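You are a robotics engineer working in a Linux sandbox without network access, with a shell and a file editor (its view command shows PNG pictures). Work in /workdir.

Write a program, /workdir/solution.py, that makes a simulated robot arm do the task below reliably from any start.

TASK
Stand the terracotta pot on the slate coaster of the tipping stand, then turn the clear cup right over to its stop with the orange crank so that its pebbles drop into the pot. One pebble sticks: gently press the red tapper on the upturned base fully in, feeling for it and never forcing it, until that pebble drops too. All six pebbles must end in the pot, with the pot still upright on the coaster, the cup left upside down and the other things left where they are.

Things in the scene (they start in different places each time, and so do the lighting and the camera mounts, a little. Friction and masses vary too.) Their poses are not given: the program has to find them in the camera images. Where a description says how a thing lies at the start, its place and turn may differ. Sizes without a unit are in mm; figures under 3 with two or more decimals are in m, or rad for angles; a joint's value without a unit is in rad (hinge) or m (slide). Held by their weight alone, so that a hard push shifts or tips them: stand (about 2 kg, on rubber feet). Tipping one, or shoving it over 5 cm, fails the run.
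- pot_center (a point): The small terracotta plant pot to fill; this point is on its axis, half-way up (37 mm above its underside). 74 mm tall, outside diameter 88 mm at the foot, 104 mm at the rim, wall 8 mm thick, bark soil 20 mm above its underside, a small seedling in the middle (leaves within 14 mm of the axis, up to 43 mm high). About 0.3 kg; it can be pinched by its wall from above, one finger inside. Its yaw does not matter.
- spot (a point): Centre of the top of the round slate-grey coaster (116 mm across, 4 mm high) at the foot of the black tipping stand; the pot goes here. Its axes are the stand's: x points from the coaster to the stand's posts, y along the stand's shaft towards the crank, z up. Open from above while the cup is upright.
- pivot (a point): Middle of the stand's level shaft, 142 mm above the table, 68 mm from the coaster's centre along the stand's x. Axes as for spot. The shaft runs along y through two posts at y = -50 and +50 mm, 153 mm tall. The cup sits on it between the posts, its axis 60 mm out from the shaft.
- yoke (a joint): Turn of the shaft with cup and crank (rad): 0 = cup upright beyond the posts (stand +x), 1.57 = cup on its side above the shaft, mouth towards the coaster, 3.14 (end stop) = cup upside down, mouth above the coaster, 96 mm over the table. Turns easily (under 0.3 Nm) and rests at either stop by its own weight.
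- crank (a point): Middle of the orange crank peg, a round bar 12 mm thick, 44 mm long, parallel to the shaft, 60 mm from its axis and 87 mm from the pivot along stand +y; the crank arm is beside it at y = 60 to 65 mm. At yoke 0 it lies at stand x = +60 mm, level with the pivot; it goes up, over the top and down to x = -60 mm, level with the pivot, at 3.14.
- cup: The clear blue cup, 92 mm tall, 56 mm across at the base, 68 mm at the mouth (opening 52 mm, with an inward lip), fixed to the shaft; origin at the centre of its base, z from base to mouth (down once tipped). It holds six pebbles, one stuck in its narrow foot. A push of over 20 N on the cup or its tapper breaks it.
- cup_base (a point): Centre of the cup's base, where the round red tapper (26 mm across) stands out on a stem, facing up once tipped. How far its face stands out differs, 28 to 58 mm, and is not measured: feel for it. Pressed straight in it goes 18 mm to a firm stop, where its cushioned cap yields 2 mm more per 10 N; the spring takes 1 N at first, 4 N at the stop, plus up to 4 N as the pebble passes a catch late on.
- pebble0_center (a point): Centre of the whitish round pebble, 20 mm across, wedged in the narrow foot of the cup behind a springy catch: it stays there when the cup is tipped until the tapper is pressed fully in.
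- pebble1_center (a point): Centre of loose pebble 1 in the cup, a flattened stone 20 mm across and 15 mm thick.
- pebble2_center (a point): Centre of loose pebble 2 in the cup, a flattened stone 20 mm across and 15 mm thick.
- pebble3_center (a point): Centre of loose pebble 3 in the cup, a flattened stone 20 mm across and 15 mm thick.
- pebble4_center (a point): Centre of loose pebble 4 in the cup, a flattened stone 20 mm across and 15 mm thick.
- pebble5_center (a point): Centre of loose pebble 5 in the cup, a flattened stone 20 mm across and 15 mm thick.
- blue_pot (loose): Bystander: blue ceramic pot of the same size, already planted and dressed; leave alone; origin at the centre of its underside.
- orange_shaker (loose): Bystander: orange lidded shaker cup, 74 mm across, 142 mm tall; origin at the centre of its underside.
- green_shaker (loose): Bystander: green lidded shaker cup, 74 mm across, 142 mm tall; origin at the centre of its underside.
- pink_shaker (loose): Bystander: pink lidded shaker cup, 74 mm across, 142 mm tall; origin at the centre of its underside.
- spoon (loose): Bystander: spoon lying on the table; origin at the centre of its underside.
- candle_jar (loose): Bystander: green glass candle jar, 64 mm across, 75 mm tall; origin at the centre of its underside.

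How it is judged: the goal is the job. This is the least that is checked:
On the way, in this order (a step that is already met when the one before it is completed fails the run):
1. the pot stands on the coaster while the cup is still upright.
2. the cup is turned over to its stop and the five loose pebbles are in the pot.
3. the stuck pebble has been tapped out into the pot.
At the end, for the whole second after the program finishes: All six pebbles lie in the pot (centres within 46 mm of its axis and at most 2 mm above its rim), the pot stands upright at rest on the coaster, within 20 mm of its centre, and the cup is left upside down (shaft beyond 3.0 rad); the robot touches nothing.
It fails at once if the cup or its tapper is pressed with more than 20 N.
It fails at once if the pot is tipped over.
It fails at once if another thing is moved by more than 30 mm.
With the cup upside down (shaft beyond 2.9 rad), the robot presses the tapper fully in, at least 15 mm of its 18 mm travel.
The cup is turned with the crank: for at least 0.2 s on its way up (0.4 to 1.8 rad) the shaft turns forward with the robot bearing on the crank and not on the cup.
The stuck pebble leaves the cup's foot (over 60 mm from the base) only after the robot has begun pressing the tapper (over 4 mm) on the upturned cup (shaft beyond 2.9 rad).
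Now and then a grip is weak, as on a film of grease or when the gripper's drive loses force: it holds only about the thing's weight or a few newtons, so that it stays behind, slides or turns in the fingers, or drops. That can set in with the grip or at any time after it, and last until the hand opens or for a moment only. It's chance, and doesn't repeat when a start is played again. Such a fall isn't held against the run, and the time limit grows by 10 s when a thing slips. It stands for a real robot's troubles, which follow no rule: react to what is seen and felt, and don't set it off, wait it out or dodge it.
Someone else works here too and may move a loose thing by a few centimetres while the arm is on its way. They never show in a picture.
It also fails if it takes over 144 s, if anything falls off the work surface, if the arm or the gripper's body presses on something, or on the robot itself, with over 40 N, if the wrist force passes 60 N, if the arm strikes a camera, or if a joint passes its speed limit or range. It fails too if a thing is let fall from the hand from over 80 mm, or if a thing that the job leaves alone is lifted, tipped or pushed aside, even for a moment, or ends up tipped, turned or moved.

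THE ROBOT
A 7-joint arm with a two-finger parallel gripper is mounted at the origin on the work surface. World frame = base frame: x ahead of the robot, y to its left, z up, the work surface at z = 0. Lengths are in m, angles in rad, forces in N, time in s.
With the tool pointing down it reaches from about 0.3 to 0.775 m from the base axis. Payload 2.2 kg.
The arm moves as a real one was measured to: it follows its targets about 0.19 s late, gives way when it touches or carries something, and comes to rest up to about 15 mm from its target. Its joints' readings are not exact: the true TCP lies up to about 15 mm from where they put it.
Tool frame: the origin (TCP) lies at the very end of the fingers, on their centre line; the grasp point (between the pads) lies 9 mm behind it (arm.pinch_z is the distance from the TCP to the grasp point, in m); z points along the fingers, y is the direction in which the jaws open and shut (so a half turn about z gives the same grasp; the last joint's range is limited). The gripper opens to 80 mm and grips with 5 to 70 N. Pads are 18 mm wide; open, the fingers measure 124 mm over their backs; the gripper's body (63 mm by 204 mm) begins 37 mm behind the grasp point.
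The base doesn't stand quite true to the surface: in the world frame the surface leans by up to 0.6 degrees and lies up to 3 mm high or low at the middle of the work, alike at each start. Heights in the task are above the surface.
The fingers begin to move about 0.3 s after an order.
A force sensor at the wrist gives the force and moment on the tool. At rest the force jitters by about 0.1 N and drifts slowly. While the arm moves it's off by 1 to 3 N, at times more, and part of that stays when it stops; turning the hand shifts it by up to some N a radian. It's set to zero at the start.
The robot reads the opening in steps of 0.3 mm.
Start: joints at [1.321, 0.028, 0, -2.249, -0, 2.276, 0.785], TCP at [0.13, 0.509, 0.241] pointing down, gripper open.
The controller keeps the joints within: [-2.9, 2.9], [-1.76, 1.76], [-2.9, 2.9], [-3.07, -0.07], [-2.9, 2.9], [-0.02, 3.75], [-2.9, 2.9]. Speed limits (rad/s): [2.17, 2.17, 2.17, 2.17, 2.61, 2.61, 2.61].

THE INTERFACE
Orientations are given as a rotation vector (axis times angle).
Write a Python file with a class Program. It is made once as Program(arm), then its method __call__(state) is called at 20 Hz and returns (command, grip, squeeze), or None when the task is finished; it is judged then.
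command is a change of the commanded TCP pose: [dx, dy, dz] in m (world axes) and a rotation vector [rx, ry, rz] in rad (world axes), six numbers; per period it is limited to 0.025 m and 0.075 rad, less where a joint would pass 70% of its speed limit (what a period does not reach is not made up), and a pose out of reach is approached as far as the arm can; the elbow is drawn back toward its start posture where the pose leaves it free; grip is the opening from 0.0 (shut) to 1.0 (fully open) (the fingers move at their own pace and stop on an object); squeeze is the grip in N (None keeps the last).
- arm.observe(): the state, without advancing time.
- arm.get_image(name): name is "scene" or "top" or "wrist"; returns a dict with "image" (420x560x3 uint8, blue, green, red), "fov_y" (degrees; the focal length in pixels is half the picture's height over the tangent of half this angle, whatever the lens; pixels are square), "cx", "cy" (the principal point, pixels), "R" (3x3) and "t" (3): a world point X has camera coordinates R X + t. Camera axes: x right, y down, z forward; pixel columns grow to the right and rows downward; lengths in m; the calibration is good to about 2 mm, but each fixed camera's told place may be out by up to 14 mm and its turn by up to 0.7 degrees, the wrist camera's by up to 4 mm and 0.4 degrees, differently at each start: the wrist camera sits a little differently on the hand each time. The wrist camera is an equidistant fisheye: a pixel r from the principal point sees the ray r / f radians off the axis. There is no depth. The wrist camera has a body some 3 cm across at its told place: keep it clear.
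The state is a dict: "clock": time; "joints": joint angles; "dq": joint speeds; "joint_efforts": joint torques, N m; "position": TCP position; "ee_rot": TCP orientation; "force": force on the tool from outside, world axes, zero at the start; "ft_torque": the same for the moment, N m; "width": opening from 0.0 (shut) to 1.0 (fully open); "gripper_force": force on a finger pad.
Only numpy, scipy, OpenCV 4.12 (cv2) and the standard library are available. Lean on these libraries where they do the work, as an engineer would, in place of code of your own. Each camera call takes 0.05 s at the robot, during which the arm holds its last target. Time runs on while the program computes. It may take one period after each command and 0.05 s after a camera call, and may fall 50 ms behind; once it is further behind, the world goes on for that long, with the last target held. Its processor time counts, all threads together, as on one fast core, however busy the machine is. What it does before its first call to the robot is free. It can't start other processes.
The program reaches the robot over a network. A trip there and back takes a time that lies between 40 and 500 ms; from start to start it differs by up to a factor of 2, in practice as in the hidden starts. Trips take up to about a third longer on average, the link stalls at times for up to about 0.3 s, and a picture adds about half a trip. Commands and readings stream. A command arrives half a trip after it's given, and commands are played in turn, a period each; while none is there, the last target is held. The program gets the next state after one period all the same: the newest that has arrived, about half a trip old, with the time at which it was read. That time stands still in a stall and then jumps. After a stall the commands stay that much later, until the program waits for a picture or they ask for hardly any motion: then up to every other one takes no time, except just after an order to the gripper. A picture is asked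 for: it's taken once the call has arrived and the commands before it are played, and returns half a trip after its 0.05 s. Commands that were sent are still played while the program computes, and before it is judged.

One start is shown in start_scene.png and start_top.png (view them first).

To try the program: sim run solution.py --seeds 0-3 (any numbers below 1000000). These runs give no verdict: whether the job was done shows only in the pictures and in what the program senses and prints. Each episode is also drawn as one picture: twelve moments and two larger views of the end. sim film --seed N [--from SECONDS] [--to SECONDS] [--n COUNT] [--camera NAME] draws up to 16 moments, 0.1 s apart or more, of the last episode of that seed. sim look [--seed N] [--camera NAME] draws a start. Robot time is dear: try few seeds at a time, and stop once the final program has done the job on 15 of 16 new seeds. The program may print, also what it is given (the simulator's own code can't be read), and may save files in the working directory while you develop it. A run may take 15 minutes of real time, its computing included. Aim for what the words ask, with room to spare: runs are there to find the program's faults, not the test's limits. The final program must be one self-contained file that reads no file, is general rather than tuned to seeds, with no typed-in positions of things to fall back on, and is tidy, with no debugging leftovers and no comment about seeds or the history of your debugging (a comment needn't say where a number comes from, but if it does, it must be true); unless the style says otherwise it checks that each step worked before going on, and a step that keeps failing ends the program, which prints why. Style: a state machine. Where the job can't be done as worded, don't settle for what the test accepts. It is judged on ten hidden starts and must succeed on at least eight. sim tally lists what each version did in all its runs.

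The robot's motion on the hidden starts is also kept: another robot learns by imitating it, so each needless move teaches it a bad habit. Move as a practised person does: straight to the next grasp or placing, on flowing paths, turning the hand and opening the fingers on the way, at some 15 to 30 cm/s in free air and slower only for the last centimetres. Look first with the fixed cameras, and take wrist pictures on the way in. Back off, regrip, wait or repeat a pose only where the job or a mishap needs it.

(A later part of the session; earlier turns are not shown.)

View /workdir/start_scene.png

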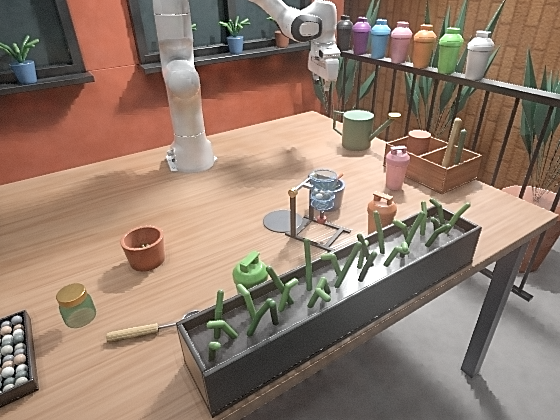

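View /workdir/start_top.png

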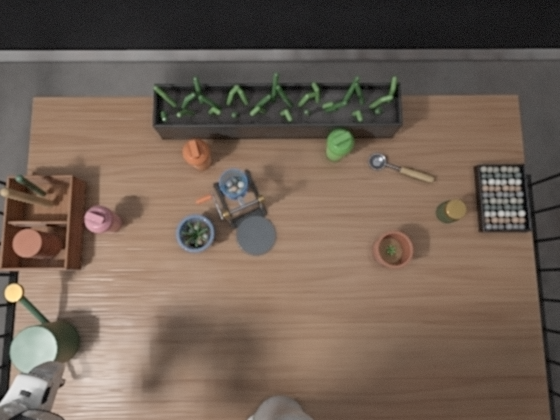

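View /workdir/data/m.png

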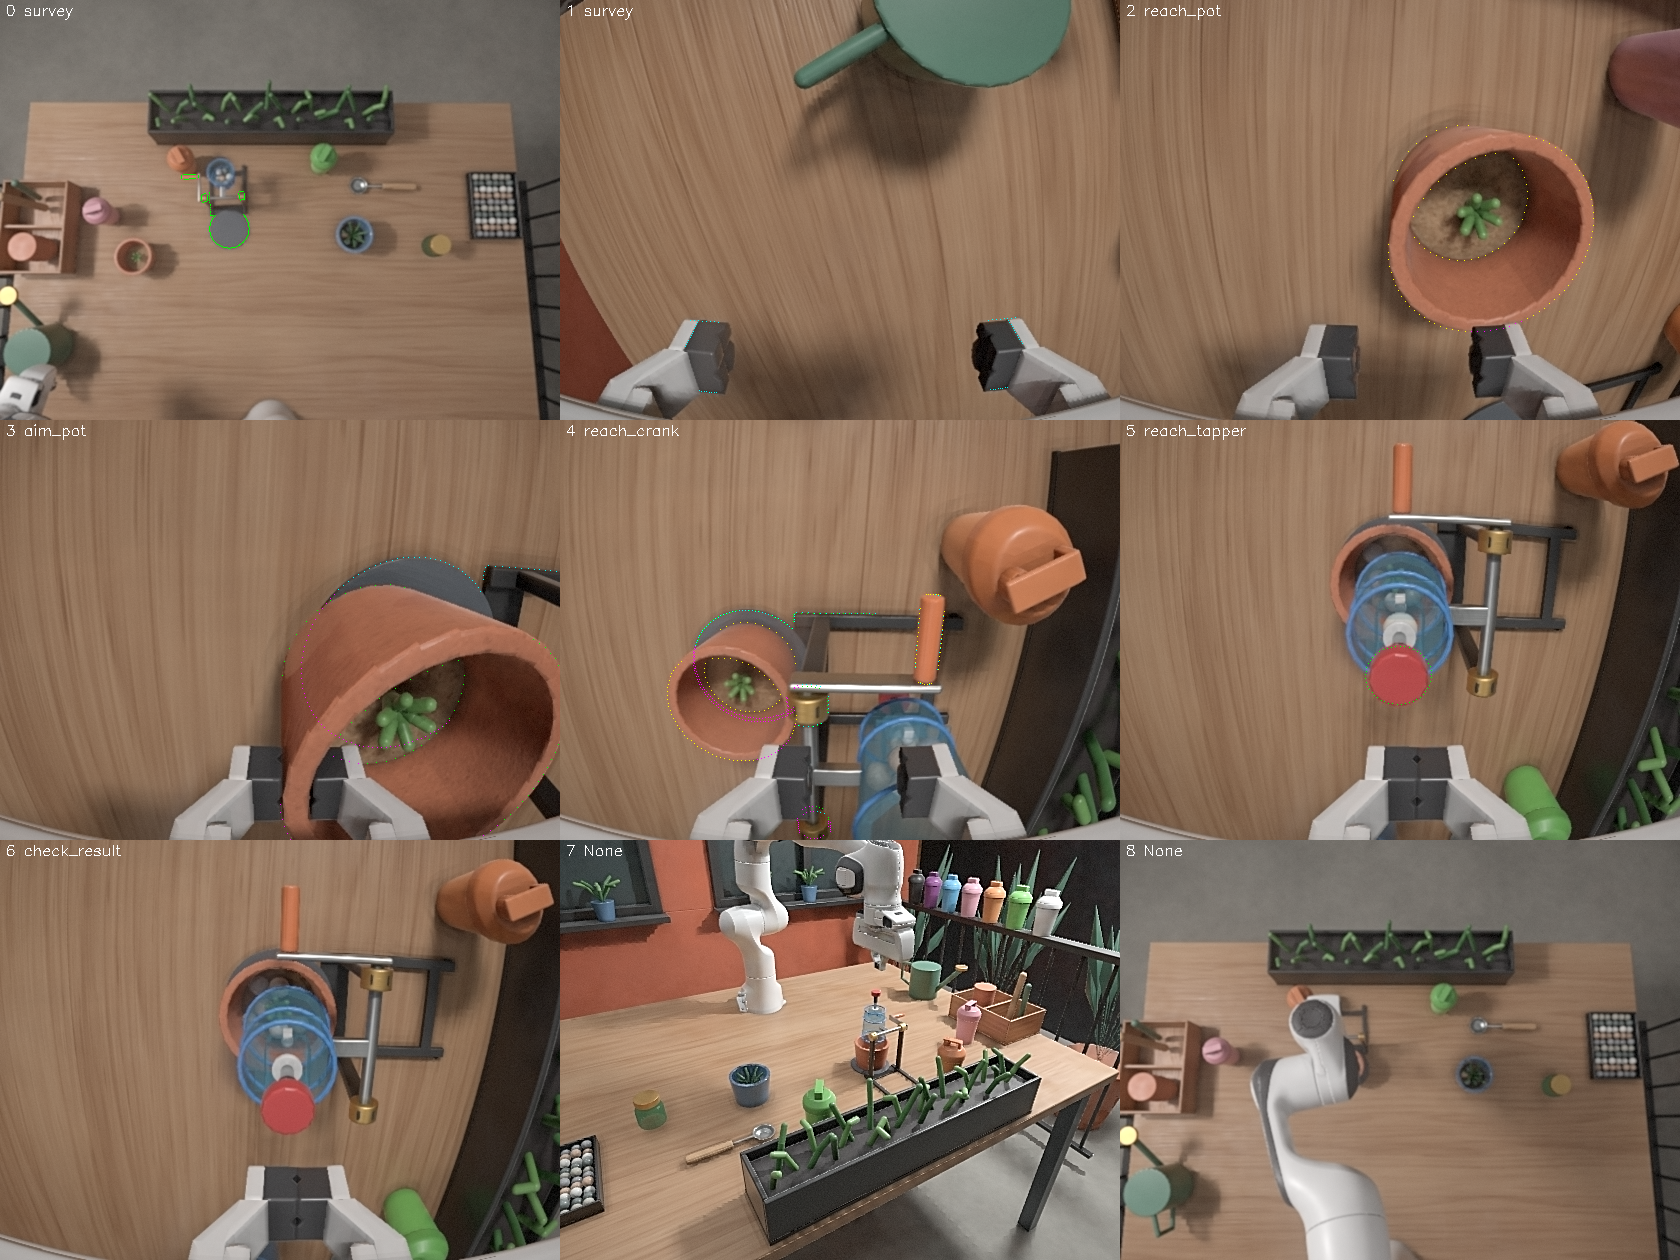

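View /workdir/pics/film_5_19.png

```bash
cd /workdir; sim film --seed 19 --from 15.5 --to 21 --n 12 --camera wrist; python3 -c "
import pickle,glob,cv2,numpy as np
L=pickle.load(open(sorted(glob.glob('data/run_*'))[-1],'rb'))
S=L['shots']
z=lambda i,r,c,k=4:cv2.resize(S[i]['image'][r:r+220,c:c+160],None,fx=k,fy=k,interpolation=cv2.INTER_CUBIC)
cv2.imwrite('data/z.png',np.hstack([z(5,80,200),z(6,90,210),cv2.resize(S[7]['image'][140:250,275:355],None,fx=8,fy=8,interpolation=cv2.INTER_CUBIC)]))"
```

View /workdir/data/z.png

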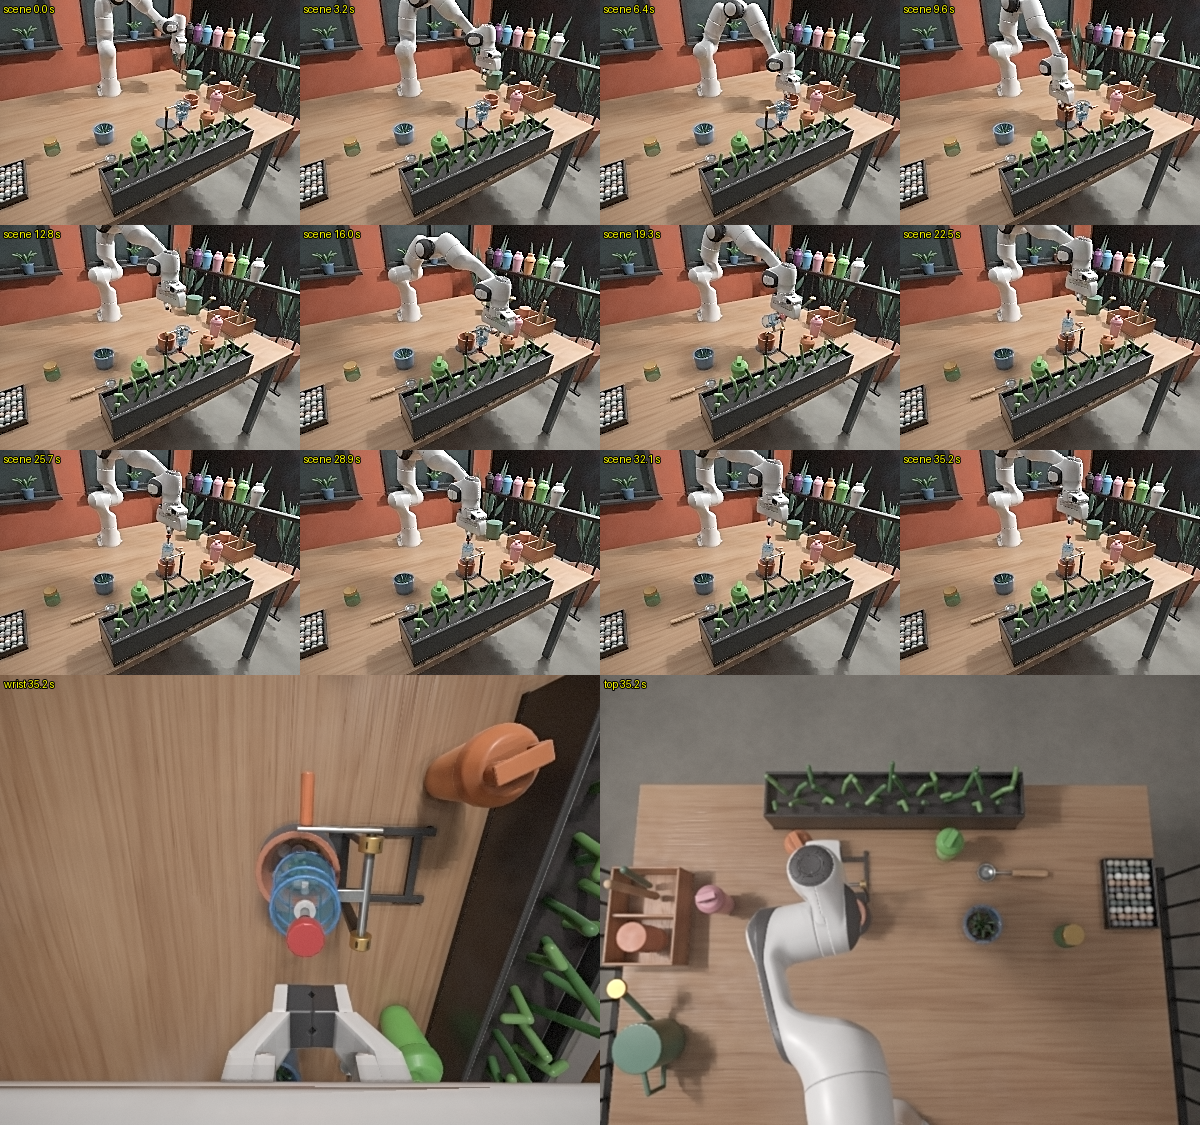

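```text
picture: /workdir/pics/part_0_19.png
```

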